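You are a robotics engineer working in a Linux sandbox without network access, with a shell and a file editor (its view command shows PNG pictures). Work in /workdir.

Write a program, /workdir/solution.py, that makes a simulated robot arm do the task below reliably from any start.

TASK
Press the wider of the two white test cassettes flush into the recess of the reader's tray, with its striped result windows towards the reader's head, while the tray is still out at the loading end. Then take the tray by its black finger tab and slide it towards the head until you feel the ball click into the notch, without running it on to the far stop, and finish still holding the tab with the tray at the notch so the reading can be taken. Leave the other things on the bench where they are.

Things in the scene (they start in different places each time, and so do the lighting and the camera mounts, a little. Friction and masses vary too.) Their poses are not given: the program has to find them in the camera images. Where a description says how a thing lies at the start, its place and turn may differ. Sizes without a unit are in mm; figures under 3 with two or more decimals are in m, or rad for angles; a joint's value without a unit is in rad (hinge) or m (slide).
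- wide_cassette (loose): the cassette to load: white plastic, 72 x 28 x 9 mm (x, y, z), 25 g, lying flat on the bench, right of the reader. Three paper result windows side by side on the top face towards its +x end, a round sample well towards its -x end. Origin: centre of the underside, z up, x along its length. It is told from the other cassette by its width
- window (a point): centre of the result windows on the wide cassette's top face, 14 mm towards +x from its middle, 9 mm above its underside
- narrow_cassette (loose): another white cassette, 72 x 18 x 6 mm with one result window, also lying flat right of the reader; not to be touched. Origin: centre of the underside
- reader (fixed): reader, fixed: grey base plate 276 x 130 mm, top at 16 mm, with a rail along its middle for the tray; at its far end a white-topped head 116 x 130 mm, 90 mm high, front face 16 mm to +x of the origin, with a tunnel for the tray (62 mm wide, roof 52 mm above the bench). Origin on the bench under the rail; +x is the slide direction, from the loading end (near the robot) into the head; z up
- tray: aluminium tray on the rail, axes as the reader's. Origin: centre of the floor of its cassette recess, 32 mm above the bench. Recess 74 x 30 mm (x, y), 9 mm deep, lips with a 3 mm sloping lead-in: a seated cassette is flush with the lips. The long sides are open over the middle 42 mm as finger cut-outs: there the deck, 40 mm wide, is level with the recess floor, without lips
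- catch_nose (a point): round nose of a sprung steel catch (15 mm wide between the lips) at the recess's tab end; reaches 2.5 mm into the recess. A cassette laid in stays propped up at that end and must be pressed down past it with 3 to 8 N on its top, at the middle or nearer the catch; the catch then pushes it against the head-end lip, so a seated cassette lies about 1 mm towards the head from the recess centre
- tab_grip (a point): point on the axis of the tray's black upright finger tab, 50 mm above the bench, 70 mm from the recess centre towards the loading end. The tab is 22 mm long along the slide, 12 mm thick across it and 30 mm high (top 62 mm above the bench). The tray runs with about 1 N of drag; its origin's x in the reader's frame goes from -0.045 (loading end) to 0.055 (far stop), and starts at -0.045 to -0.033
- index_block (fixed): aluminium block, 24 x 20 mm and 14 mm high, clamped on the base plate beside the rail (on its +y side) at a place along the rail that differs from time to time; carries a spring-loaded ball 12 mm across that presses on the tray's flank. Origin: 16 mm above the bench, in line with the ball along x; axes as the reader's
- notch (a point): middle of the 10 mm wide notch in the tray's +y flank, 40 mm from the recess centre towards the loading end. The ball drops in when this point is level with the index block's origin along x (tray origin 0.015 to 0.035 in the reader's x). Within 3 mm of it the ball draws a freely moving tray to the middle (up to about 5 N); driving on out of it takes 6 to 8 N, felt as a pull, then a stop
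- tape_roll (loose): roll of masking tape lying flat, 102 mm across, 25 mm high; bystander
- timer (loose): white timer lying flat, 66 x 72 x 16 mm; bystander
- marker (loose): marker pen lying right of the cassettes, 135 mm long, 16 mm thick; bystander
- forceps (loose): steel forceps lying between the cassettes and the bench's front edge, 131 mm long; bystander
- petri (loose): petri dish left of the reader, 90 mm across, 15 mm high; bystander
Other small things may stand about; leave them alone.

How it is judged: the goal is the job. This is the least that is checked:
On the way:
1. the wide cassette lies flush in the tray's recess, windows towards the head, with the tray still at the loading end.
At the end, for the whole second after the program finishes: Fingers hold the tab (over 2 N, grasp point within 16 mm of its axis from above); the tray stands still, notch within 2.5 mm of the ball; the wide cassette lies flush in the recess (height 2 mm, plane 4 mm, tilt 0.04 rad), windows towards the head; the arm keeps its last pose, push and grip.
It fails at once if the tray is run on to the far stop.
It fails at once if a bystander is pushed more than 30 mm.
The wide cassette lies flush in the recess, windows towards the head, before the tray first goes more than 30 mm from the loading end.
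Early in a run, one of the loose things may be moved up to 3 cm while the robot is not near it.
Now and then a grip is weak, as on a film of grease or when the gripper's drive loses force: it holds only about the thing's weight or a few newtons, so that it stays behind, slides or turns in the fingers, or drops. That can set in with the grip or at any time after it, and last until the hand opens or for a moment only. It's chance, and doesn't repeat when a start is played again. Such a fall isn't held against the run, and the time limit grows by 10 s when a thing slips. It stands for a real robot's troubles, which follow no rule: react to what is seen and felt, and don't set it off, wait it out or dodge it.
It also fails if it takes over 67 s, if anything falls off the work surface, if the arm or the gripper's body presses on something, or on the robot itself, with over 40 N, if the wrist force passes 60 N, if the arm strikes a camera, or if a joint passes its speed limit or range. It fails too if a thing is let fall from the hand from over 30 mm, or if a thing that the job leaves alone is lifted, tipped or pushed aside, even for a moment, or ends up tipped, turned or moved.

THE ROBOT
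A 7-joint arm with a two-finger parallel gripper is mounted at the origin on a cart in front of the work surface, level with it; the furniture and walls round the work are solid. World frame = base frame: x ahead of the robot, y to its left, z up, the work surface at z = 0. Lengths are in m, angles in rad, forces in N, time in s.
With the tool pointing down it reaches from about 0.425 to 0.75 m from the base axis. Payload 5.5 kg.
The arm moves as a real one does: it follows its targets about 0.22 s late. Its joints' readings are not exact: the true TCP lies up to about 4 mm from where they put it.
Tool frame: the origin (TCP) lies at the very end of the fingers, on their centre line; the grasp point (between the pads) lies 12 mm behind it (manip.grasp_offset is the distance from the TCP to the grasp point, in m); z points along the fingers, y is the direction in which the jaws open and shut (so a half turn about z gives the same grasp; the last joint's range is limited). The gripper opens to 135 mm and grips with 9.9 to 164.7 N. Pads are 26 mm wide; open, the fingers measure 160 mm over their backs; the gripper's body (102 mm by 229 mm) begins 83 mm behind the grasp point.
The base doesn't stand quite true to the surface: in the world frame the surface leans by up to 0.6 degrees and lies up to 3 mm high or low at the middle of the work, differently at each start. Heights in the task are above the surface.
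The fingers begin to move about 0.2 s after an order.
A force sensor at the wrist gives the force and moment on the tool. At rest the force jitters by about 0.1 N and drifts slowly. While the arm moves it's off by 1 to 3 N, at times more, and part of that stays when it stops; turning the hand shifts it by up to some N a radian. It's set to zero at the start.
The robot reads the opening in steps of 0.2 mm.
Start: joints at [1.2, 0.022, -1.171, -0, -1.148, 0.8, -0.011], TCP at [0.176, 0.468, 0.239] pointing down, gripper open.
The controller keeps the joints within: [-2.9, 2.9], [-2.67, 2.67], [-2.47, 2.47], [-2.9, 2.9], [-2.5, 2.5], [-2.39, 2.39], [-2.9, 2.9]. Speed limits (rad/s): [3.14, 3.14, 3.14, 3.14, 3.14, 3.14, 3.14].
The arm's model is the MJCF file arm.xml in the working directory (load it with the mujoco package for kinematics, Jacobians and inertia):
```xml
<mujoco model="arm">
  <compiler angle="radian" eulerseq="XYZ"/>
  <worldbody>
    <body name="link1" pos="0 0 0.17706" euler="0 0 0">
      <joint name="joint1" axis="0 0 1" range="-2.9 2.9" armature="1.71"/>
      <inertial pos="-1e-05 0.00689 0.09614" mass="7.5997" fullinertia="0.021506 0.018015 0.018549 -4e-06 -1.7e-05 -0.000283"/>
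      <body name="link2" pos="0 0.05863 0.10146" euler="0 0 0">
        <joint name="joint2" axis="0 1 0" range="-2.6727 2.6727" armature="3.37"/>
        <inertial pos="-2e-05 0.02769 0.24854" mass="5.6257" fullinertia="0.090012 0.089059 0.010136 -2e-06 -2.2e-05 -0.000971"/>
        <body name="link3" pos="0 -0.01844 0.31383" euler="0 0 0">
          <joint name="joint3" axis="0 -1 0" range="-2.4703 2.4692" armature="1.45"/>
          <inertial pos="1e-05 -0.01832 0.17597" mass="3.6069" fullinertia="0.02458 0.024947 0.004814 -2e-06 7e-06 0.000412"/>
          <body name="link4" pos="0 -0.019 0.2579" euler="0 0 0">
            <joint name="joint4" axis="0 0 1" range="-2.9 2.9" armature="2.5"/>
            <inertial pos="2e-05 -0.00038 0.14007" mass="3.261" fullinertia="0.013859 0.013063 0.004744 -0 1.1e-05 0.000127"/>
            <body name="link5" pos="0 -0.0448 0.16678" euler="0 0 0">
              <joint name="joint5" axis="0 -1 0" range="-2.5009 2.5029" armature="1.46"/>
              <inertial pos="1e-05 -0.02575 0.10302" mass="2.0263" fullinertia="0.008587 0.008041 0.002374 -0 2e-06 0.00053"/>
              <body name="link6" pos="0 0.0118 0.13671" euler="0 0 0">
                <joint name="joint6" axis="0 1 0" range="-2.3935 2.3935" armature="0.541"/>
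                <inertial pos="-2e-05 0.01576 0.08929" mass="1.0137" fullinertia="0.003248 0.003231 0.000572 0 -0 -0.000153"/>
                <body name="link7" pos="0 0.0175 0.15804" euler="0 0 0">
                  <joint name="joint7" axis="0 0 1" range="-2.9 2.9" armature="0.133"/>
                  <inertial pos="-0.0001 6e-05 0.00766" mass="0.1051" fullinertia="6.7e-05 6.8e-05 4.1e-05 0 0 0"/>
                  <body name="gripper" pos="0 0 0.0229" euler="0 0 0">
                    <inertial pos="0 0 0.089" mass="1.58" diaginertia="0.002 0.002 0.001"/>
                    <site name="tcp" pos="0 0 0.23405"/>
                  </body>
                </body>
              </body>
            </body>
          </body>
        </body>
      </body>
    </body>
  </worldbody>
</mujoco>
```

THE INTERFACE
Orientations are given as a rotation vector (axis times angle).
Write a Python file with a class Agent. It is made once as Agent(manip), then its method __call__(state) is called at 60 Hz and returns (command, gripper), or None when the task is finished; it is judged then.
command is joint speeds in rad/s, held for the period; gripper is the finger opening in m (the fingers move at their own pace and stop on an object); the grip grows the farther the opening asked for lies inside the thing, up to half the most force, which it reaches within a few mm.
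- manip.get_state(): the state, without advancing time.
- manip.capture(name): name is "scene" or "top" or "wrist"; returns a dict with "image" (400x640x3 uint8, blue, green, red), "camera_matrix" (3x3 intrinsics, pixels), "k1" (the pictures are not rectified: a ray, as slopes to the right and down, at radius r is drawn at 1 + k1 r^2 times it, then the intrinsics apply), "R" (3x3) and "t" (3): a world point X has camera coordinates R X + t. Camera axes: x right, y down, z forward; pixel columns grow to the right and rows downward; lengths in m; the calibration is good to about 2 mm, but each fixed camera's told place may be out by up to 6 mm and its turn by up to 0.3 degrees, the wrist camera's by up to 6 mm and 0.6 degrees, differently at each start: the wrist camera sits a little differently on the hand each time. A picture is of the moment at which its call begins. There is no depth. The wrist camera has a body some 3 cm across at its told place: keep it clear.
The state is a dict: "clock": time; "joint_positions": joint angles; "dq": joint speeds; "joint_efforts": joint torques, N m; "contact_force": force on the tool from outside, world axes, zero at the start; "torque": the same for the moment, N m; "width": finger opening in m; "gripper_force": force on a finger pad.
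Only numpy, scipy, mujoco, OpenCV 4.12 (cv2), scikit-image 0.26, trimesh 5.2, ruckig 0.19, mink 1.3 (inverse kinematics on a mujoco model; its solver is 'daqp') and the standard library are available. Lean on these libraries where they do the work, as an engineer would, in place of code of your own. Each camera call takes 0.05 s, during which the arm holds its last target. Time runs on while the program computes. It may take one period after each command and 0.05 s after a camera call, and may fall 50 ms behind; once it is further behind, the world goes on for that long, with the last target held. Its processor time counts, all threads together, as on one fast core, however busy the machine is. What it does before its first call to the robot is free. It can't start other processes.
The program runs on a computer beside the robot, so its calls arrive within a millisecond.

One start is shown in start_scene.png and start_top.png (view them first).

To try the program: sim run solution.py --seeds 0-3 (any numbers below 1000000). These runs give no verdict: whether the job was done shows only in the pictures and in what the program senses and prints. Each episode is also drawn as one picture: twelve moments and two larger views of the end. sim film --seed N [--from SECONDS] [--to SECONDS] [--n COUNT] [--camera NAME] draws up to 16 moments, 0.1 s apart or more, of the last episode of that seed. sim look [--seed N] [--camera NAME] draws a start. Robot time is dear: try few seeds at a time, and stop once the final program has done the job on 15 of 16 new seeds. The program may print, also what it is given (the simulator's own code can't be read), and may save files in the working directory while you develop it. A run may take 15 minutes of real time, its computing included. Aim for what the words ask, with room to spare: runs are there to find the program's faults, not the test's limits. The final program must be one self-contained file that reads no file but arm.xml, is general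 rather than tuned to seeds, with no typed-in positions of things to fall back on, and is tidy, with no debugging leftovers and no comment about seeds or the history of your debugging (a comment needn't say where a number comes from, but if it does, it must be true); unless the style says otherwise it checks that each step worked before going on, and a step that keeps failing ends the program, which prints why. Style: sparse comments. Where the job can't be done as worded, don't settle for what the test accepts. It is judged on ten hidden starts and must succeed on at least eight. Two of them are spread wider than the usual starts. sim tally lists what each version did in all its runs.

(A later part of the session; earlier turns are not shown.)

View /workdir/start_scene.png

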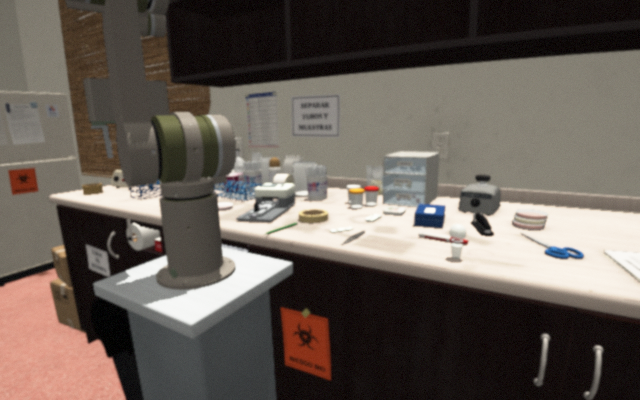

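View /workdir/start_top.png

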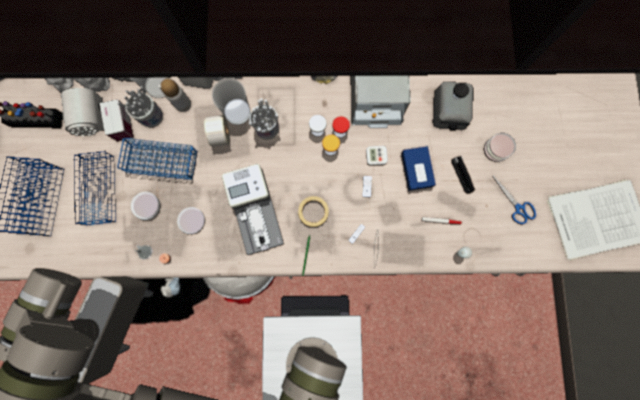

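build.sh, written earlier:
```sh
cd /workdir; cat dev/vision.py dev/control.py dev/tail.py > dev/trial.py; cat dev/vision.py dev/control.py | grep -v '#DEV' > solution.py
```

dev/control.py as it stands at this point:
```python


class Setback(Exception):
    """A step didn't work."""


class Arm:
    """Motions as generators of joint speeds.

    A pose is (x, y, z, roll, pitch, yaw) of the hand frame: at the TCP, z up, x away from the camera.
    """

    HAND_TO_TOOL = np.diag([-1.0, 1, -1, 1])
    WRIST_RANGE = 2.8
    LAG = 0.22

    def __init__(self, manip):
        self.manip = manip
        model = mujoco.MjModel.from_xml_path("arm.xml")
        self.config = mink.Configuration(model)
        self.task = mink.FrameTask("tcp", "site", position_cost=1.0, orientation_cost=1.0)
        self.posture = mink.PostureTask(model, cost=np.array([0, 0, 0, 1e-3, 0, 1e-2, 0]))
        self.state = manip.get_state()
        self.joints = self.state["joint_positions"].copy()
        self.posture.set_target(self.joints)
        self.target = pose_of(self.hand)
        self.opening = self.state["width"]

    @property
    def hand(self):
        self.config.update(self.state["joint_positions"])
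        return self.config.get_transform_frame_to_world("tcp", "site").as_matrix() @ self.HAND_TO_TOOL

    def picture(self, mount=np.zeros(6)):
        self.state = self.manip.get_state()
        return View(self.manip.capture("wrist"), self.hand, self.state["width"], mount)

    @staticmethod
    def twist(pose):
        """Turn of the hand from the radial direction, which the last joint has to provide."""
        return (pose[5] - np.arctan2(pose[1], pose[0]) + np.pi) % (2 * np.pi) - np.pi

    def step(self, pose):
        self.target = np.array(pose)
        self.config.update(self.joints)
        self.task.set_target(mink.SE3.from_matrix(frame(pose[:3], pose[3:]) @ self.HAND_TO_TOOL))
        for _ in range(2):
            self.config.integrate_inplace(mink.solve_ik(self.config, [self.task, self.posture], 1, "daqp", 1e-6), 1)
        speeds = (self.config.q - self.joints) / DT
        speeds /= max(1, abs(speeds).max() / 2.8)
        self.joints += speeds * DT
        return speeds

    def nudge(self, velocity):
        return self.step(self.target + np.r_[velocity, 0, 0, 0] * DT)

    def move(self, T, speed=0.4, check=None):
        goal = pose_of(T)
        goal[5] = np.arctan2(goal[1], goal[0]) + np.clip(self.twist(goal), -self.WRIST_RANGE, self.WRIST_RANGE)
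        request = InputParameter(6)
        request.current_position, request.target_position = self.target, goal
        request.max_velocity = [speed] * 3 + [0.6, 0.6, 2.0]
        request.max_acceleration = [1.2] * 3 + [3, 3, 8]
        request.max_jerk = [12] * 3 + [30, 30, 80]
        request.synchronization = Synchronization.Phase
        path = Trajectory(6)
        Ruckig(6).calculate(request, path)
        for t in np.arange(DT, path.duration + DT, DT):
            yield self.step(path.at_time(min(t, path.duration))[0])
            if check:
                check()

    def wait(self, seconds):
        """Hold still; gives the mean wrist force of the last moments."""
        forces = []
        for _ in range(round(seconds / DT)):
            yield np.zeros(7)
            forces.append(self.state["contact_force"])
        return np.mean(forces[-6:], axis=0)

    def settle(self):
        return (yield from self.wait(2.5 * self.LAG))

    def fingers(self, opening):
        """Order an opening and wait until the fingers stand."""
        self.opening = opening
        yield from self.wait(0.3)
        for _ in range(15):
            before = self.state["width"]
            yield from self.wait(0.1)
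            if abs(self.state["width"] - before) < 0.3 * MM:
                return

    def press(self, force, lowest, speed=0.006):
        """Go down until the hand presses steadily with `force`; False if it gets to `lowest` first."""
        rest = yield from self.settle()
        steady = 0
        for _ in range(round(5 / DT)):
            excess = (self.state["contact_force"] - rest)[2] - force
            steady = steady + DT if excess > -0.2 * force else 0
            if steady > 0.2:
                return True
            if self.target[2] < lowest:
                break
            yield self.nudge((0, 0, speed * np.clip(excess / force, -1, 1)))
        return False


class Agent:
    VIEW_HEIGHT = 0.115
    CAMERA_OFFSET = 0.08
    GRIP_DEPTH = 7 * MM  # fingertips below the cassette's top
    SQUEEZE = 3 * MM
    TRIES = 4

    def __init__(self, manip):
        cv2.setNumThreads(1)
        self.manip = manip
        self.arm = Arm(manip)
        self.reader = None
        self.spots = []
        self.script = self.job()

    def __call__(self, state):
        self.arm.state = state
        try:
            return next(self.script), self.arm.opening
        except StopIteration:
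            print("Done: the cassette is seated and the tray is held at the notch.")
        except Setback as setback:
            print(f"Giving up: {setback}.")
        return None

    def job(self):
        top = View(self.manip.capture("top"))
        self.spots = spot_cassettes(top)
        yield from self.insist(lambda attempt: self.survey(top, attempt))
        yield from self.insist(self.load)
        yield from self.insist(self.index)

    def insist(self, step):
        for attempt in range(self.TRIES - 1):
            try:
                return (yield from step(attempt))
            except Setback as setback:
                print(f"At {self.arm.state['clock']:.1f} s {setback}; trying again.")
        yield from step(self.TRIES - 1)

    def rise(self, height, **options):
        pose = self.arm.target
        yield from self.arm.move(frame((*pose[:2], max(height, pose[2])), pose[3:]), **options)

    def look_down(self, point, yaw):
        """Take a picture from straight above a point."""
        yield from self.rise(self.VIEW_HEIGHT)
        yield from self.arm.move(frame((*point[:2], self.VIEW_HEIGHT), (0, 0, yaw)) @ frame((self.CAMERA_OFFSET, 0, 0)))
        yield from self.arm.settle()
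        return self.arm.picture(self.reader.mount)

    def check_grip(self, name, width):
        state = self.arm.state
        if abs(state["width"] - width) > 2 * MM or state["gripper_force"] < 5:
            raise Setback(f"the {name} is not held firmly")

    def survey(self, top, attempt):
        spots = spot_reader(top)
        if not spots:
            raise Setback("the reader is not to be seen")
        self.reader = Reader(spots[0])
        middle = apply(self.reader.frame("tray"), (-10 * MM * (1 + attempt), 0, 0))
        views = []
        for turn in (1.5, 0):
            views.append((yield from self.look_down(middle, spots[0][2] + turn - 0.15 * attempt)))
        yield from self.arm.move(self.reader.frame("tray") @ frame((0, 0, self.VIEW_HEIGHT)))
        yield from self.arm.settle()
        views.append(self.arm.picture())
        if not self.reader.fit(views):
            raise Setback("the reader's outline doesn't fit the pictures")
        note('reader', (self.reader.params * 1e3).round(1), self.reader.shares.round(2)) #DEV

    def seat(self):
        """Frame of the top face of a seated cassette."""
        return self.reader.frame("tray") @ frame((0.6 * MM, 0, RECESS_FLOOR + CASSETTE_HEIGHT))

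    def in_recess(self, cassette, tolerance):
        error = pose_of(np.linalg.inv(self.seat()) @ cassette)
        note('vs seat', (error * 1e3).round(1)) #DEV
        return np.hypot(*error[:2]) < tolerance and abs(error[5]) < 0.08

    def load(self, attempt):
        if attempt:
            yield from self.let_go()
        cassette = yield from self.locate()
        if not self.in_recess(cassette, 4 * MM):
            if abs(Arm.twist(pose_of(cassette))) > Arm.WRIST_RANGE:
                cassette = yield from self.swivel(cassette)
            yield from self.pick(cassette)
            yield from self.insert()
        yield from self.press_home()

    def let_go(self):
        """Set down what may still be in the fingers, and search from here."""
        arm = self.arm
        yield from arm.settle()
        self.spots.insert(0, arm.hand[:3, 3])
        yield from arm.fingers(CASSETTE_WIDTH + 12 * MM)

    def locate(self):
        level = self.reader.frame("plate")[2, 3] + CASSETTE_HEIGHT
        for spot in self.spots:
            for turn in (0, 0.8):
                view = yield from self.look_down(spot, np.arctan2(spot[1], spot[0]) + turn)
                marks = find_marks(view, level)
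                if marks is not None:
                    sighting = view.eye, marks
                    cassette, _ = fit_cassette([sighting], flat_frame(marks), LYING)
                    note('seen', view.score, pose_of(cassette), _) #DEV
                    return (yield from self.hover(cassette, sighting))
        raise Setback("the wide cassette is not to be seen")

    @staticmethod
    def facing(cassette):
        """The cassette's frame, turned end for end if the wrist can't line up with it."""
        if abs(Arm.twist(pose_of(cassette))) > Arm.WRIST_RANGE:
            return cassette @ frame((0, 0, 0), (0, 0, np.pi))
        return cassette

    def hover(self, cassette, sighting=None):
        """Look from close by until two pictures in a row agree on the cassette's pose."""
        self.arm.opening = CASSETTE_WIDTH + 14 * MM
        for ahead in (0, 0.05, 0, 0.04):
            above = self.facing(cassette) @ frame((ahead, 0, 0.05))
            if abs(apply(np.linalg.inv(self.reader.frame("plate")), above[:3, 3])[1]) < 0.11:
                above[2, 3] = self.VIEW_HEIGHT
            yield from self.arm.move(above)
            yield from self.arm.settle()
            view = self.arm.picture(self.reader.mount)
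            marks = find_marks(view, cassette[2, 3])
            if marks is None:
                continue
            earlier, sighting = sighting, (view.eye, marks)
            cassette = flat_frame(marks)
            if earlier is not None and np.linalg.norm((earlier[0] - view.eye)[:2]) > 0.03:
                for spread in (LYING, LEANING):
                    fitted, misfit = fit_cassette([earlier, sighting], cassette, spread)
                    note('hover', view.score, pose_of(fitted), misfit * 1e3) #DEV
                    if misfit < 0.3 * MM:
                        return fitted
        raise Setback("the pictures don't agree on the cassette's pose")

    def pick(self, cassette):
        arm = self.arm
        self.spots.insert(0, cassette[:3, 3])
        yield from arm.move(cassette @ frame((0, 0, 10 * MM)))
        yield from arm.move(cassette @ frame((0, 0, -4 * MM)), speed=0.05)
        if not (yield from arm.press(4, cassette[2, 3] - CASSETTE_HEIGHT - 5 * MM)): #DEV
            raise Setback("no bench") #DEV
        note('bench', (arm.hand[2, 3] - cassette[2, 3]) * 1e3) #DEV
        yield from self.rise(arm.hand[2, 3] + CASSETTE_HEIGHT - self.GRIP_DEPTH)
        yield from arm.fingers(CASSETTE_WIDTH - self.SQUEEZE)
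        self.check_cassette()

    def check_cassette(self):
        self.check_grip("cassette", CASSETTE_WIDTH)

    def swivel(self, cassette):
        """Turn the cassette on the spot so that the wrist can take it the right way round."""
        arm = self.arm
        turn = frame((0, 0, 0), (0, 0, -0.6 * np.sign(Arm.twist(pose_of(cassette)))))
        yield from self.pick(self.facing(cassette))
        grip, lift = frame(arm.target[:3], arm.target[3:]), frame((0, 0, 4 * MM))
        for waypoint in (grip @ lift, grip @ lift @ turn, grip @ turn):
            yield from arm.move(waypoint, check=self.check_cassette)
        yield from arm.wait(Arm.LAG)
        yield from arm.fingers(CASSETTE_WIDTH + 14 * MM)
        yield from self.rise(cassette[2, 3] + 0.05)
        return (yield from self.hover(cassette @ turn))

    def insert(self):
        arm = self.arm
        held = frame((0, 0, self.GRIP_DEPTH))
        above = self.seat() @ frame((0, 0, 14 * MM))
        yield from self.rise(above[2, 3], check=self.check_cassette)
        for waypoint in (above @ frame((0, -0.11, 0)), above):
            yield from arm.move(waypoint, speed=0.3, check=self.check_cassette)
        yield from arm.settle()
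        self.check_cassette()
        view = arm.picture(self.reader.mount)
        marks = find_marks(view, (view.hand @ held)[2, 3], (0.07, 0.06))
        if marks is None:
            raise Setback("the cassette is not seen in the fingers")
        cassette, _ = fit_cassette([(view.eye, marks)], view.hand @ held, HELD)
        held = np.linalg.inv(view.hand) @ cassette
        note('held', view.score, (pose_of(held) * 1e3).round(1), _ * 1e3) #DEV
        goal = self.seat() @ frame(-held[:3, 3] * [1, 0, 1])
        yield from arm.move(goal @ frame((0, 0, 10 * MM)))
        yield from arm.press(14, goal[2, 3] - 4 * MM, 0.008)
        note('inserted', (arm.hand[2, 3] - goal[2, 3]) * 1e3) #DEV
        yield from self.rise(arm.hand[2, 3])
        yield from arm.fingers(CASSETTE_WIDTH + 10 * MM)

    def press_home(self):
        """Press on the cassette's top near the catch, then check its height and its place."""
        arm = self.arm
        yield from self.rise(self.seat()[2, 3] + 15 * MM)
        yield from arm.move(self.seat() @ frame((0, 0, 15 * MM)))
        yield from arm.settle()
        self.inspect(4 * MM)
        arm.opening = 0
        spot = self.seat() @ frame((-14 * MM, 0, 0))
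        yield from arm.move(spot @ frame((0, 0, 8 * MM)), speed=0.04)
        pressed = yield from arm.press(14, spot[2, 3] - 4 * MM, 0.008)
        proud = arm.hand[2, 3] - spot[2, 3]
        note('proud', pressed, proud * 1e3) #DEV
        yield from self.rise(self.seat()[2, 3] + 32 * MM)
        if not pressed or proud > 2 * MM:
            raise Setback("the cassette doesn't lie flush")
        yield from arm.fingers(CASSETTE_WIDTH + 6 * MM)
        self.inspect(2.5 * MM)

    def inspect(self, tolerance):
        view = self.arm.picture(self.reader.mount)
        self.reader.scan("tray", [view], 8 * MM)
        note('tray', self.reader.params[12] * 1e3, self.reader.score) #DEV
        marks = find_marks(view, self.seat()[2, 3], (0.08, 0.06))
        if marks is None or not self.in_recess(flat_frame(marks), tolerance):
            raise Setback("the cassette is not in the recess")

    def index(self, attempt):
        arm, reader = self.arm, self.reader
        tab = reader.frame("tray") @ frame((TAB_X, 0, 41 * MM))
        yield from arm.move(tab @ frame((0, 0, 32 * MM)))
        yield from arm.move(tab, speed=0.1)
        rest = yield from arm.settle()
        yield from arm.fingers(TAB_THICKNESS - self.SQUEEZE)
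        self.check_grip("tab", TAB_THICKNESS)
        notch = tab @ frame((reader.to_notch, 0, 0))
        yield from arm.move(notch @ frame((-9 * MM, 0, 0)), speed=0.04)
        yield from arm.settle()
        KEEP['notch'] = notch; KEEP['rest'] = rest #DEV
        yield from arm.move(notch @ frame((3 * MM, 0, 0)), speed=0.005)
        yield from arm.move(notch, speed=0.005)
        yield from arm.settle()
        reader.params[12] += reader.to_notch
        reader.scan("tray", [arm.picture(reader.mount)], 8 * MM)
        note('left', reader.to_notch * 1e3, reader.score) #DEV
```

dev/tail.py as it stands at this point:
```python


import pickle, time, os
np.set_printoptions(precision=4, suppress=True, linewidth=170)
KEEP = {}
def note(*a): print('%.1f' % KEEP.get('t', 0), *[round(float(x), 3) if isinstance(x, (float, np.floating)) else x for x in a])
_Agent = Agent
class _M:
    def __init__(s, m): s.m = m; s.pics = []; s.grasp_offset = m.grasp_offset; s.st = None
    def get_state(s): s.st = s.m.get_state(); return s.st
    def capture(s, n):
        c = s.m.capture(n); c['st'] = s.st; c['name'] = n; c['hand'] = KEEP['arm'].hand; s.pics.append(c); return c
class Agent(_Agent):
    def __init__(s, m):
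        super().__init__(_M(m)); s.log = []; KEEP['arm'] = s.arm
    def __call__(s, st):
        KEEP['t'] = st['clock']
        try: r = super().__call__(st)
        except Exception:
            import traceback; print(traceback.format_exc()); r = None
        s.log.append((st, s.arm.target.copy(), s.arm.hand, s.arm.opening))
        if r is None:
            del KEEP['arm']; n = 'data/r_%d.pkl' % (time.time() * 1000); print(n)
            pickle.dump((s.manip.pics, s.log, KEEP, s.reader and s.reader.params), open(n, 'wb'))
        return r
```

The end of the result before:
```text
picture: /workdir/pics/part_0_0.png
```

```bash
cd /workdir/dev; python - <<'E'
s=open('control.py').read()
a=s.index("        yield from arm.fingers(TAB_THICKNESS - self.SQUEEZE)");b=s.index("        reader.params[12] += reader.to_notch")
s=s[:a]+'''        arm.opening = TAB_THICKNESS - 1 * MM
        notch = tab @ frame((reader.to_notch, 0, 0))
        KEEP['notch'] = notch; KEEP['rest'] = rest #DEV
        R = tab[:3, :3]
        def glide(v):
            f = (arm.state["contact_force"] - rest) @ R
            return arm.nudge(R @ np.r_[v, np.clip(f[1:] * 0.00008, -0.003, 0.003)])
        x = lambda: (arm.target[:3] - notch[:3, 3]) @ R[:, 0]
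        for _ in range(70): yield glide(0)
        while x() < -0.009: yield glide(0.03)
        for _ in range(30): yield glide(0)
        while x() < 0.003: yield glide(0.005)
        for _ in range(30): yield glide(0)
        while x() > 0: yield glide(-0.005)
        for _ in range(50): yield glide(0)
'''+s[b:]
open('control.py','w').write(s)
s=open('tail.py').read()
s=s.replace("        s.log.append(","        if np.linalg.norm(st['contact_force']) > 50: print('HIGH FORCE', st['contact_force']); r = None\n        s.log.append(")
open('tail.py','w').write(s)
E
cat > lg.py <<'E'
import pickle,glob,sys,numpy as np
np.set_printoptions(precision=2,suppress=True,linewidth=170,floatmode='fixed')
f=sorted(glob.glob('/workdir/data/r_*'))[int(sys.argv[1])] if len(sys.argv[1])<5 else sys.argv[1]
P,L,K,par=pickle.load(open(f,'rb'));N=K.get('notch',np.eye(4));R=N[:3,:3]
for st,tg,H,o in L[::int(sys.argv[4])]:
    if float(sys.argv[2])<st['clock']<float(sys.argv[3]): print('%.2f'%st['clock'],(tg[:3]-N[:3,3])@R*1e3,(H[:3,3]-N[:3,3])@R*1e3,(st['contact_force']-K.get('rest',0))@R,'%.1f %.1f %.1f'%(o*1e3,st['width']*1e3,st['gripper_force']))
E
sh build.sh; cd ..; sim run dev/trial.py --seeds 0; python dev/lg.py -1 11 40 7
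```

View /workdir/pics/part_0_0.png

```text
seed 0: ran (35.48 s, 1.19 s of it while the program computed)
  peaks (forces smoothed over 0.04 s; joint_speed as a share of its limit): {'wrist_N': 40.32, 'joint_speed': 0.56}
  printed:
    6.0 reader [   2.4    5.7   -0.7   -1.7   -4.5   -5.2  575.   164.7    4.8    2.    -1.5 -194.3  -41.6  -11.3] [1.   1.   0.94 0.82]
    8.1 seen 0.513 [ 0.422  -0.1957  0.0116  0.0001 -0.     -1.1425] 0.0
    9.4 hover 0.924 [ 0.4219 -0.1956  0.0132  0.0001  0.0008 -1.144 ] 0.073
    9.4 vs seat [ -39.7 -383.1  -31.7   -2.2    0.1 -949.8]
    12.3 bench -9.309
    16.0 held 0.716 [  0.2   0.2   7.1   0.2 -12.3  -4.8] 0.076
    18.9 inserted -0.757
    20.7 tray -42.01 0.963
    20.7 vs seat [ 1.2  0.9 -0.  -2.   1.5 -1.2]
    23.3 proud True 1.011
    24.5 tray -40.999 0.973
    24.5 vs seat [ 1.   0.8 -0.  -2.   1.5 -2.6]
    34.1 left 0.422 0.551
    Done: the cassette is seated and the tray is held at the notch.
    data/r_1799215241356.pkl
seed 0 drawn, picture: /workdir/pics/film_6_0.png
1 run
11.06 [ -39.44 -383.10  -36.80] [ -38.92 -383.51  -35.26] [-0.32 -1.73 -0.24] 42.0 42.0 0.0
11.18 [ -39.44 -383.10  -37.50] [ -38.93 -383.51  -35.73] [-0.96 -1.73 -0.51] 42.0 42.0 0.0
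11.29 [ -39.44 -383.10  -38.20] [ -38.94 -383.51  -36.35] [-0.87 -1.81 -0.53] 42.0 42.0 0.0
11.41 [ -39.44 -383.10  -38.90] [ -38.94 -383.51  -37.02] [-0.44 -1.94 -0.59] 42.0 42.0 0.0
11.53 [ -39.44 -383.10  -39.60] [ -38.95 -383.51  -37.72] [-0.66 -1.71 -0.57] 42.0 42.0 0.0
11.64 [ -39.45 -383.11  -40.29] [ -38.95 -383.51  -38.41] [-0.78 -1.81  0.13] 42.0 42.0 0.0
11.76 [ -39.45 -383.11  -40.98] [ -38.95 -383.51  -39.10] [-0.51 -1.63 -0.19] 42.0 42.0 0.0
11.88 [ -39.45 -383.11  -41.68] [ -38.95 -383.52  -39.79] [-0.59 -1.83 -0.51] 42.0 42.0 0.0
11.99 [ -39.45 -383.11  -42.38] [ -38.95 -383.52  -40.48] [-0.31 -1.43 -0.33] 42.0 42.0 0.0
12.11 [ -39.45 -383.11  -42.56] [ -38.91 -383.52  -40.99] [-4.74 -0.57 10.14] 42.0 42.0 5.3
12.22 [ -39.45 -383.11  -41.86] [ -38.89 -383.53  -41.02] [-8.23  0.94 16.88] 42.0 42.0 8.6
12.34 [ -39.45 -383.11  -40.68] [ -38.89 -383.52  -41.02] [-7.76  0.70 16.70] 42.0 42.0 8.6
12.46 [ -39.44 -383.10  -39.02] [ -38.89 -383.52  -41.02] [-8.04  0.84 16.68] 42.0 42.0 8.6
12.57 [ -39.44 -383.10  -39.02] [ -38.89 -383.52  -41.02] [-7.84  0.74 17.02] 25.0 42.0 8.6
12.69 [ -39.44 -383.10  -39.02] [ -38.65 -383.42  -41.01] [ 2.31  9.96 10.09] 25.0 41.3 5.2
12.81 [ -39.44 -383.10  -39.02] [ -38.65 -383.56  -41.02] [3.41 2.32 7.21] 25.0 27.7 31.9
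12.93 [ -39.44 -383.10  -39.02] [ -38.64 -383.56  -41.01] [3.38 1.50 4.82] 25.0 27.3 82.5
13.04 [ -39.44 -383.10  -37.86] [ -38.64 -383.56  -41.01] [3.40 1.55 5.01] 25.0 27.3 82.5
13.16 [ -39.42 -383.08  -25.09] [ -38.70 -383.56  -41.01] [ 4.83 -0.08  5.38] 25.0 27.3 82.8
13.28 [ -39.39 -383.03   -2.47] [ -42.18 -382.69  -38.32] [-1.54 -1.18 -3.13] 25.0 27.3 82.3
13.39 [ -39.37 -383.00   12.70] [ -42.35 -382.61  -24.36] [ 0.14 -1.60 -1.14] 25.0 27.3 82.3
13.51 [ -39.36 -383.00   14.82] [ -41.31 -382.84   -7.17] [-0.74 -0.93 -0.24] 25.0 27.3 82.3
13.62 [ -38.88 -379.67   14.81] [ -40.62 -382.99    4.72] [-1.12 -1.74 -0.63] 25.0 27.3 82.3
13.74 [ -36.22 -361.31   14.76] [ -39.90 -383.07   10.72] [-1.02 -3.15 -0.19] 25.0 27.3 82.3
13.86 [ -31.37 -327.92   14.66] [ -38.36 -375.37   13.24] [-1.72 -3.47 -0.67] 25.0 27.3 82.3
13.97 [ -26.04 -291.20   14.55] [ -34.25 -354.60   14.57] [-2.13 -2.98  2.37] 25.0 27.3 82.3
14.09 [ -20.71 -254.48   14.44] [ -29.46 -324.61   15.00] [-1.93 -1.51  0.29] 25.0 27.3 82.3
14.21 [ -15.39 -217.76   14.32] [ -23.26 -290.49   17.84] [ 1.09 -1.02  0.48] 25.0 27.3 82.3
14.32 [ -10.06 -181.04   14.21] [ -18.69 -254.75   18.32] [-0.22 -0.29 -0.96] 25.0 27.3 82.3
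14.44 [  -4.82 -144.92   14.11] [ -14.54 -218.65   18.16] [-0.45  0.06 -2.82] 25.0 27.3 82.3
14.56 [  -1.08 -119.20   14.03] [  -8.92 -182.57   18.32] [ 0.85  0.03 -0.70] 25.0 27.3 82.3
14.68 [   0.21 -110.27   14.00] [  -4.34 -150.52   18.37] [ 0.14  1.03 -0.89] 25.0 27.3 82.3
14.79 [   0.25 -109.75   14.00] [  -1.64 -128.88   18.21] [0.06 1.10 0.23] 25.0 27.3 82.3
14.91 [   0.25 -101.17   14.00] [  -0.03 -117.91   17.08] [-0.53 -0.28 -1.37] 25.0 27.3 82.3
15.03 [  0.25 -76.27  14.00] [   0.49 -110.04   15.88] [-0.38 -1.51 -1.16] 25.0 27.3 82.3
15.14 [  0.25 -41.34  14.00] [  0.97 -94.99  15.27] [-1.31 -1.17 -0.83] 25.0 27.3 82.3
15.26 [  0.25 -13.03  14.00] [  1.63 -69.68  15.22] [-0.39 -0.70 -1.28] 25.0 27.3 82.3
15.38 [ 0.25 -0.91 14.00] [  2.48 -40.60  15.44] [ 0.93  0.13 -0.11] 25.0 27.3 82.3
15.49 [ 0.25 -0.00 14.00] [  2.89 -17.97  15.50] [-0.42  1.27 -0.13] 25.0 27.3 82.3
15.61 [ 0.25 -0.00 14.00] [ 2.89 -6.26 15.29] [ 0.48  0.83 -0.60] 25.0 27.3 82.3
15.72 [ 0.25 -0.00 14.00] [ 2.26 -2.08 15.02] [ 0.35  0.47 -0.49] 25.0 27.3 82.3
15.84 [ 0.25 -0.00 14.00] [ 1.29 -0.27 14.76] [-0.20  0.48 -0.89] 25.0 27.3 82.3
15.96 [ 0.25 -0.00 14.00] [ 1.03  0.18 14.69] [-0.20  0.19 -0.77] 25.0 27.3 82.3
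16.12 [ 0.24 -0.00 13.41] [ 0.81  0.37 14.63] [ 0.04  0.21 -0.88] 25.0 27.3 82.3
16.24 [ 0.09 -0.00  6.43] [ 0.73  0.43 14.58] [-0.22  0.00 -0.57] 25.0 27.3 82.3
16.36 [ 0.01 -0.00  2.87] [ 1.07  0.71 14.17] [-0.23 -0.45  0.28] 25.0 27.3 82.3
16.48 [ 0.01 -0.00  2.87] [ 2.04  1.31 10.02] [ 0.11  0.35 -0.83] 25.0 27.3 82.3
16.59 [ 0.01 -0.00  2.87] [1.21 0.91 6.41] [-0.34 -0.19 -1.21] 25.0 27.3 82.3
16.71 [ 0.01 -0.00  2.87] [0.74 0.67 4.74] [-0.15  0.40 -0.67] 25.0 27.3 82.3
16.82 [ 0.01 -0.00  2.87] [0.54 0.56 4.04] [ 0.06  0.16 -0.68] 25.0 27.3 82.3
16.94 [ 0.01 -0.00  2.73] [0.43 0.51 3.71] [-0.17 -0.12 -0.79] 25.0 27.3 82.3
17.06 [ 0.01 -0.00  1.81] [0.39 0.48 3.53] [ 0.09  0.08 -0.42] 25.0 27.3 82.3
17.18 [ 0.01 -0.00  0.90] [0.40 0.49 3.08] [-0.05  0.15 -0.54] 25.0 27.3 82.3
17.29 [ 0.00 -0.01 -0.03] [0.43 0.50 2.41] [-0.05 -0.31 -0.67] 25.0 27.3 82.4
17.41 [ 0.00 -0.01 -0.96] [0.47 0.52 1.66] [ 0.16 -0.04 -0.98] 25.0 27.3 82.3
17.52 [ 0.00 -0.01 -1.90] [0.43 0.50 0.56] [-0.09  0.37 -1.16] 25.0 27.3 82.3
17.64 [ 0.00 -0.01 -2.81] [ 0.37  0.46 -0.60] [0.85 0.08 0.18] 25.0 27.3 82.3
17.76 [-0.00 -0.01 -3.64] [ 0.74  0.65 -1.24] [ 1.50 -0.01  1.38] 25.0 27.3 82.4
17.88 [-0.00 -0.01 -4.47] [ 0.70  0.63 -2.09] [ 1.57  0.53 -0.13] 25.0 27.3 82.3
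17.99 [-0.00 -0.02 -5.35] [ 0.50  0.51 -3.09] [2.06 0.33 0.05] 25.0 27.3 82.4
18.11 [-0.01 -0.02 -6.24] [ 0.30  0.41 -4.06] [ 1.50  0.33 -0.41] 25.0 27.3 82.3
18.23 [-0.01 -0.02 -7.16] [ 0.30  0.41 -4.93] [ 1.30 -0.40 -0.35] 25.0 27.3 82.3
18.34 [-0.01 -0.02 -8.06] [ 0.30  0.41 -5.80] [ 1.26 -0.24 -0.23] 25.0 27.3 82.3
18.46 [-0.01 -0.02 -8.95] [ 0.30  0.41 -6.69] [ 0.93 -0.10 -0.19] 25.0 27.3 82.3
18.57 [-0.01 -0.03 -9.84] [ 0.30  0.41 -7.58] [0.68 0.07 0.15] 25.0 27.3 82.3
18.69 [ -0.01  -0.03 -10.09] [ 0.57  0.49 -7.86] [-2.43 -5.95 15.22] 25.0 27.3 85.6
18.81 [-0.01 -0.03 -9.73] [ 1.00  0.68 -7.90] [-1.77 -7.68 19.99] 25.0 27.3 86.3
18.93 [-0.01 -0.02 -8.74] [ 1.21  0.81 -7.90] [-1.45 -6.84 18.93] 25.0 27.3 85.5
19.04 [-0.01 -0.02 -7.89] [ 1.21  0.81 -7.90] [-1.40 -6.84 18.81] 38.0 27.3 85.5
19.16 [-0.01 -0.02 -7.89] [ 1.21  0.81 -7.89] [-1.39 -6.78 18.96] 38.0 27.3 85.5
19.27 [-0.01 -0.02 -7.89] [ 1.19  0.85 -7.97] [-0.55 -3.75  2.53] 38.0 31.7 1.0
19.39 [-0.01 -0.02 -7.89] [ 1.08  0.97 -8.02] [-0.16  0.21 -0.47] 38.0 37.5 0.0
19.51 [-0.01 -0.02 -7.89] [ 1.08  0.97 -8.02] [-0.06 -0.19 -0.47] 38.0 38.0 0.0
19.62 [-0.01 -0.02 -7.88] [ 0.38  0.60 -8.17] [-0.10  0.36 -0.51] 38.0 38.0 0.0
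19.74 [-0.00 -0.01 -3.32] [-0.13  0.31 -8.29] [-0.26 -0.02 -0.16] 38.0 38.0 0.0
19.86 [0.02 0.01 9.43] [-1.74 -0.55 -8.28] [-0.56 -0.48 -1.84] 38.0 38.0 0.0
19.98 [ 0.03  0.02 14.96] [-2.07 -0.72 -2.10] [ 0.05 -0.58 -0.66] 38.0 38.0 0.0
20.09 [ 0.25 -0.00 15.00] [-1.41 -0.35  5.84] [ 0.47 -0.10 -0.14] 38.0 38.0 0.0
20.21 [ 0.25 -0.00 15.00] [-0.91 -0.07 10.08] [-0.30  0.08 -0.01] 38.0 38.0 0.0
20.32 [ 0.25 -0.00 15.00] [-0.65  0.07 11.97] [ 0.21  0.24 -0.66] 38.0 38.0 0.0
20.44 [ 0.25 -0.00 15.00] [-0.10  0.37 13.77] [ 0.17  0.41 -0.15] 38.0 38.0 0.0
20.56 [ 0.25 -0.00 15.00] [ 0.20  0.53 14.74] [ 0.20  0.10 -0.42] 38.0 38.0 0.0
20.73 [ 0.18 -0.00 14.96] [ 0.37  0.63 15.31] [-0.14  0.27 -0.60] 0.0 38.0 0.0
20.84 [-3.51 -0.00 13.17] [ 0.44  0.67 15.54] [ 0.14 -0.01 -0.60] 0.0 38.0 0.0
20.96 [-8.27 -0.00 10.85] [ 1.08  1.01 17.64] [1.51 0.66 0.81] 0.0 33.7 0.0
21.07 [-12.98  -0.00   8.57] [-3.15  0.26 16.19] [ 0.52 -0.19 -0.41] 0.0 12.9 0.0
21.19 [-14.14  -0.00   8.00] [-7.69  0.33 12.92] [0.29 0.08 0.02] 0.0 1.1 0.0
21.31 [-14.14  -0.00   8.00] [-11.24   0.25  10.51] [-0.83  0.32 -0.95] 0.0 0.5 0.0
21.43 [-14.14  -0.00   8.00] [-12.56  -0.20   9.43] [ 0.10  0.54 -0.42] 0.0 0.5 0.0
21.54 [-14.14  -0.00   8.00] [-13.15  -0.17   8.96] [-0.22  0.22 -0.32] 0.0 0.5 0.0
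21.66 [-14.14  -0.00   8.00] [-13.36  -0.15   8.76] [-0.06  0.35 -0.69] 0.0 0.5 0.0
21.77 [-14.14  -0.00   7.60] [-13.43  -0.15   8.67] [ 0.06  0.22 -0.60] 0.0 0.5 0.0
21.89 [-14.15  -0.00   6.67] [-13.45  -0.15   8.50] [-0.08  0.20 -0.63] 0.0 0.5 0.0
22.01 [-14.15  -0.00   5.76] [-13.43  -0.13   8.00] [-0.04  0.43 -0.17] 0.0 0.5 0.0
22.12 [-14.15  -0.01   4.85] [-13.40  -0.11   7.29] [-0.06  0.01 -0.25] 0.0 0.5 0.0
22.24 [-14.15  -0.01   3.92] [-13.37  -0.09   6.52] [-0.24  0.24 -0.30] 0.0 0.5 0.0
22.36 [-14.15  -0.01   3.00] [-13.33  -0.07   5.73] [-0.25  0.53 -0.22] 0.0 0.5 0.0
22.48 [-14.15  -0.01   2.08] [-13.28  -0.05   4.94] [ 0.23  0.24 -0.31] 0.0 0.5 0.0
22.59 [-14.15  -0.01   1.17] [-13.23  -0.02   4.14] [-0.12  0.14  0.09] 0.0 0.5 0.0
22.71 [-14.16  -0.02   0.25] [-13.19   0.00   3.35] [ 0.32  0.29 -0.30] 0.0 0.5 0.0
22.82 [-14.16  -0.02  -0.67] [-13.14   0.03   2.56] [-0.00  0.82 -0.61] 0.0 0.5 0.0
22.94 [-14.16  -0.02  -1.58] [-13.09   0.06   1.77] [-0.17  0.45 -0.05] 0.0 0.5 0.0
23.06 [-14.16  -0.02  -2.33] [-12.97   0.11   1.15] [-2.25 -2.40  8.70] 0.0 0.5 4.4
23.18 [-14.16  -0.02  -2.25] [-12.49   0.26   1.04] [-1.58 -9.27 19.19] 0.0 0.4 9.8
23.29 [-14.16  -0.02  -1.79] [-12.28   0.32   1.01] [ -0.96 -12.56  22.21] 0.0 0.4 11.2
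23.41 [-14.15  -0.01   2.87] [-12.25   0.33   1.01] [ -0.29 -12.87  22.31] 0.0 0.4 11.3
23.52 [-14.13   0.02  18.81] [-12.25   0.33   1.01] [  0.42 -12.53  22.24] 0.0 0.4 11.2
23.64 [-14.11   0.05  30.85] [-14.54  -0.70   4.99] [-0.83 -0.04 -2.10] 0.0 0.5 0.0
23.76 [-14.11   0.05  32.02] [-14.99  -0.94  16.66] [-0.33  0.63  0.56] 34.0 0.5 0.0
23.88 [-14.11   0.05  32.02] [-14.31  -0.55  25.09] [0.05 0.13 0.83] 34.0 0.5 0.0
23.99 [-14.11   0.05  32.02] [-14.06  -0.41  28.70] [-0.19  0.08 -0.22] 34.0 2.7 0.0
24.11 [-14.11   0.05  32.02] [-13.87  -0.30  30.62] [ 0.06  0.57 -0.14] 34.0 22.3 0.0
24.23 [-14.11   0.05  32.02] [-13.61  -0.15  31.78] [0.38 0.19 0.09] 34.0 32.9 0.0
24.34 [-14.11   0.05  32.02] [-13.53  -0.11  32.25] [ 0.10 -0.31 -0.15] 34.0 33.8 0.0
24.46 [-14.12   0.05  32.02] [-13.49  -0.09  32.45] [-0.01 -0.19 -0.31] 34.0 34.0 0.0
24.62 [-18.86   0.04  32.02] [-13.47  -0.07  32.59] [ 0.26  0.06 -0.32] 34.0 34.0 0.0
24.74 [-37.99   0.03  32.01] [-13.13   0.91  35.12] [ 1.51 -0.04  0.47] 34.0 34.0 0.0
24.86 [-60.20   0.01  32.00] [-22.38   1.19  36.17] [ 1.43  0.44 -0.68] 34.0 34.0 0.0
24.98 [-69.40   0.00  32.00] [-39.77   1.19  35.92] [-0.51 -0.25 -0.61] 34.0 34.0 0.0
25.09 [-69.73  -0.00  31.75] [-54.55   1.49  36.10] [-0.60  0.75 -0.61] 34.0 34.0 0.0
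25.21 [-69.73  -0.00  24.45] [-63.07   0.95  34.90] [ 0.10 -0.09  0.69] 34.0 34.0 0.0
25.32 [-69.73  -0.00  12.80] [-68.47  -0.66  30.46] [-1.26 -0.29  0.33] 34.0 34.0 0.0
25.44 [-69.73  -0.00   2.15] [-69.00  -0.40  22.28] [-0.26  0.23 -0.42] 34.0 34.0 0.0
25.56 [-69.73   0.00   0.00] [-69.39   0.38  12.56] [-0.02  0.43 -1.29] 34.0 34.0 0.0
25.68 [-69.73   0.00   0.00] [-69.26   0.60   6.04] [-0.41  0.16 -0.61] 34.0 34.0 0.0
25.79 [-69.73   0.00   0.00] [-69.15   0.71   3.33] [-0.19  0.12 -0.50] 34.0 34.0 0.0
25.91 [-69.73   0.00   0.00] [-69.04   0.81   2.37] [-0.18  0.14 -0.19] 34.0 34.0 0.0
26.02 [-69.73   0.00   0.00] [-68.98   0.87   2.04] [-0.30  0.15 -0.09] 34.0 34.0 0.0
26.14 [-69.73   0.00  -0.00] [-68.96   0.89   1.91] [ 0.03  0.09 -0.24] 11.0 34.0 0.0
26.26 [-69.73   0.00  -0.00] [-68.96   0.89   1.85] [ 0.00  0.10 -0.08] 11.0 34.0 0.0
26.38 [-69.73   0.00  -0.00] [-68.96   0.89   1.83] [ 0.13  0.14 -0.08] 11.0 29.7 0.0
26.49 [-69.73  -0.01   0.00] [-69.12   0.62   1.55] [ -0.07 -11.22   6.70] 11.0 13.8 5.4
26.61 [-69.73  -0.26   0.15] [-69.25   0.08   1.42] [  1.04 -25.62  16.01] 11.0 11.9 37.2
26.73 [-69.73  -0.50   0.30] [-69.25   0.08   1.42] [  0.96 -25.43  15.86] 11.0 11.9 37.3
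26.84 [-69.73  -0.74   0.44] [-69.25   0.08   1.42] [  0.80 -25.54  15.91] 11.0 11.9 37.3
26.96 [-69.73  -0.98   0.59] [-69.25   0.08   1.42] [  0.78 -25.55  16.00] 11.0 11.9 37.3
27.07 [-69.73  -1.22   0.74] [-69.26   0.08   1.42] [  0.67 -25.56  15.68] 11.0 11.9 37.3
27.19 [-69.73  -1.46   0.88] [-69.25   0.08   1.42] [  0.71 -25.66  15.85] 11.0 11.9 37.3
27.31 [-68.73  -1.69   1.03] [-69.25   0.08   1.42] [  0.77 -25.68  15.78] 11.0 11.9 37.3
27.43 [-65.23  -1.93   1.18] [-69.25   0.08   1.42] [  0.89 -25.40  15.74] 11.0 11.9 37.3
27.54 [-61.73  -2.13   1.44] [-68.73  -0.09   1.10] [ -1.24 -17.37  37.81] 11.0 11.9 37.4
27.66 [-58.23  -2.27   1.78] [-66.36  -0.13   1.15] [ -1.91 -14.76  34.15] 11.0 11.9 37.5
27.77 [-54.73  -2.40   2.08] [-63.29  -0.17   1.19] [ -2.18 -12.88  30.69] 11.0 11.9 37.5
27.89 [-51.23  -2.51   2.35] [-59.97  -0.20   1.23] [ -1.85 -11.27  27.37] 11.0 11.9 37.6
28.01 [-47.73  -2.61   2.58] [-56.58  -0.23   1.27] [-1.93 -9.79 24.40] 11.0 11.9 37.6
28.12 [-44.23  -2.70   2.80] [-53.14  -0.24   1.30] [-1.94 -8.01 21.93] 11.0 11.9 37.6
28.24 [-40.73  -2.77   2.99] [-49.66  -0.25   1.33] [-2.41 -7.99 19.10] 11.0 11.9 37.6
28.36 [-37.23  -2.84   3.16] [-46.15  -0.26   1.35] [-2.19 -7.00 17.88] 11.0 11.9 37.6
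28.48 [-33.73  -2.91   3.32] [-42.62  -0.26   1.37] [-2.34 -7.49 15.68] 11.0 11.9 37.6
28.59 [-30.23  -2.97   3.45] [-39.07  -0.26   1.39] [-2.14 -6.84 13.56] 11.0 11.9 37.6
28.71 [-26.73  -3.03   3.58] [-35.56  -0.27   1.40] [-1.95 -5.16 12.65] 11.0 11.9 37.8
28.82 [-23.23  -3.07   3.69] [-32.29  -0.30   1.42] [-2.54 -4.56 10.75] 11.0 11.9 37.7
28.94 [-19.73  -3.11   3.78] [-28.89  -0.31   1.43] [-1.76 -2.95 10.29] 11.0 11.9 37.7
29.06 [-16.23  -3.13   3.87] [-25.48  -0.32   1.44] [-2.11 -2.33  9.22] 11.0 11.9 37.8
29.18 [-12.73  -3.15   3.95] [-22.05  -0.32   1.45] [-1.77 -2.58  7.83] 11.0 11.9 37.8
29.29 [-9.23 -3.18  4.02] [-18.62  -0.32   1.46] [-2.26 -2.12  7.15] 11.0 11.9 37.8
29.41 [-8.73 -3.19  4.09] [-15.23  -0.33   1.46] [-2.07 -1.91  7.01] 11.0 11.9 37.8
29.52 [-8.73 -3.20  4.14] [-12.90  -0.33   1.46] [-2.01 -0.58  5.28] 11.0 11.9 37.8
29.64 [-8.73 -3.21  4.19] [-11.91  -0.33   1.47] [-1.10 -0.61  4.57] 11.0 11.9 37.8
29.76 [-8.73 -3.21  4.22] [-11.53  -0.37   1.52] [-0.98  1.91  1.56] 11.0 11.9 38.0
29.88 [-8.40 -3.12  4.16] [-11.35  -0.58   1.69] [-1.14 12.25 -9.71] 11.0 11.9 38.2
29.99 [-7.82 -3.02  4.07] [-11.07  -0.55   1.69] [ -1.16  11.46 -10.04] 11.0 11.9 38.1
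30.11 [-7.23 -2.92  3.98] [-10.65  -0.54   1.67] [-1.44  9.81 -8.67] 11.0 11.9 38.1
30.23 [-6.65 -2.83  3.91] [-10.09  -0.52   1.65] [-1.34  9.13 -7.20] 11.0 11.9 38.1
30.34 [-6.07 -2.75  3.85] [-9.47 -0.50  1.64] [-1.34  8.19 -6.73] 11.0 11.9 38.1
30.46 [-5.48 -2.68  3.79] [-8.84 -0.48  1.63] [-1.31  7.17 -5.89] 11.0 11.9 38.0
30.57 [-4.90 -2.62  3.74] [-8.20 -0.46  1.62] [-1.41  5.96 -5.13] 11.0 11.9 38.0
30.69 [-4.32 -2.56  3.69] [-7.55 -0.44  1.61] [-1.53  5.59 -4.54] 11.0 11.9 38.0
30.81 [-3.73 -2.51  3.66] [-6.91 -0.43  1.60] [-1.84  4.98 -3.58] 11.0 11.9 38.0
30.93 [-3.15 -2.46  3.61] [-6.37 -0.50  1.64] [-1.13  8.29 -7.37] 11.0 11.9 38.1
31.04 [-2.57 -2.38  3.55] [-5.79 -0.48  1.63] [-1.38  7.27 -6.18] 11.0 11.9 38.1
31.16 [-1.98 -2.32  3.49] [-5.17 -0.46  1.62] [-1.41  6.94 -6.20] 11.0 11.9 38.0
31.27 [-1.40 -2.26  3.44] [-4.50 -0.44  1.62] [-0.84  6.35 -6.08] 11.0 11.9 38.0
31.39 [-0.82 -2.20  3.38] [-3.83 -0.43  1.61] [-0.56  5.43 -4.95] 11.0 11.9 38.0
31.51 [-0.23 -2.16  3.33] [-3.15 -0.41  1.60] [-0.02  5.24 -5.41] 11.0 11.9 38.0
31.62 [ 0.35 -2.10  3.26] [-2.28 -0.44  1.65] [ 0.89  6.85 -8.48] 11.0 11.9 38.0
31.74 [ 0.93 -2.04  3.18] [-1.55 -0.42  1.65] [ 1.76  6.90 -8.96] 11.0 11.9 38.0
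31.86 [ 1.52 -1.98  3.09] [-0.86 -0.41  1.64] [ 2.65  6.31 -9.28] 11.0 11.9 37.9
31.98 [ 2.10 -1.92  3.01] [-0.19 -0.38  1.64] [ 2.99  5.58 -8.26] 11.0 11.9 38.0
32.09 [ 2.68 -1.87  2.93] [ 0.43 -0.38  1.61] [ 2.06  5.29 -7.84] 11.0 11.9 37.9
32.21 [ 3.02 -1.81  2.88] [ 0.56 -0.45  1.62] [-2.01  7.70 -6.40] 11.0 11.9 38.1
32.33 [ 3.02 -1.74  2.84] [ 0.65 -0.46  1.59] [-5.77  6.86 -2.80] 11.0 11.9 38.1
32.44 [ 3.02 -1.68  2.82] [ 0.70 -0.45  1.56] [-6.71  5.92 -1.39] 11.0 11.9 38.1
32.56 [ 3.02 -1.63  2.82] [ 0.71 -0.44  1.55] [-7.28  5.51 -0.60] 11.0 11.9 38.1
32.67 [ 2.93 -1.58  2.81] [ 0.72 -0.44  1.54] [-7.63  5.14 -0.19] 11.0 11.9 38.1
32.79 [ 2.35 -1.53  2.81] [ 0.72 -0.43  1.54] [-7.99  4.92  0.17] 11.0 11.9 38.1
32.91 [ 1.77 -1.49  2.81] [ 0.72 -0.44  1.54] [-7.81  5.11 -0.08] 11.0 11.9 38.1
33.02 [ 1.18 -1.44  2.81] [ 0.72 -0.44  1.54] [-7.65  5.20 -0.09] 11.0 11.9 38.1
33.14 [ 0.60 -1.39  2.81] [ 0.72 -0.44  1.54] [-7.74  5.09 -0.03] 11.0 11.9 38.1
33.26 [ 0.02 -1.34  2.81] [ 0.72 -0.43  1.55] [-7.75  5.03  0.03] 11.0 11.9 38.1
33.38 [-0.07 -1.30  2.81] [ 0.72 -0.44  1.54] [-7.73  5.24  0.04] 11.0 11.9 38.1
33.49 [-0.07 -1.25  2.81] [ 0.72 -0.44  1.54] [-7.77  5.16  0.09] 11.0 11.9 38.1
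33.61 [-0.07 -1.20  2.81] [ 0.72 -0.44  1.54] [-7.77  5.02  0.17] 11.0 11.9 38.1
33.73 [-0.07 -1.15  2.81] [ 0.72 -0.44  1.54] [-7.88  5.15  0.32] 11.0 11.9 38.1
33.84 [-0.07 -1.10  2.82] [ 0.72 -0.44  1.54] [-7.66  4.95 -0.10] 11.0 11.9 38.1
33.96 [-0.07 -1.06  2.82] [ 0.72 -0.44  1.55] [-7.68  4.97  0.05] 11.0 11.9 38.1
34.08 [-0.07 -1.01  2.81] [ 0.72 -0.44  1.54] [-7.84  5.14 -0.02] 11.0 11.9 38.1
```

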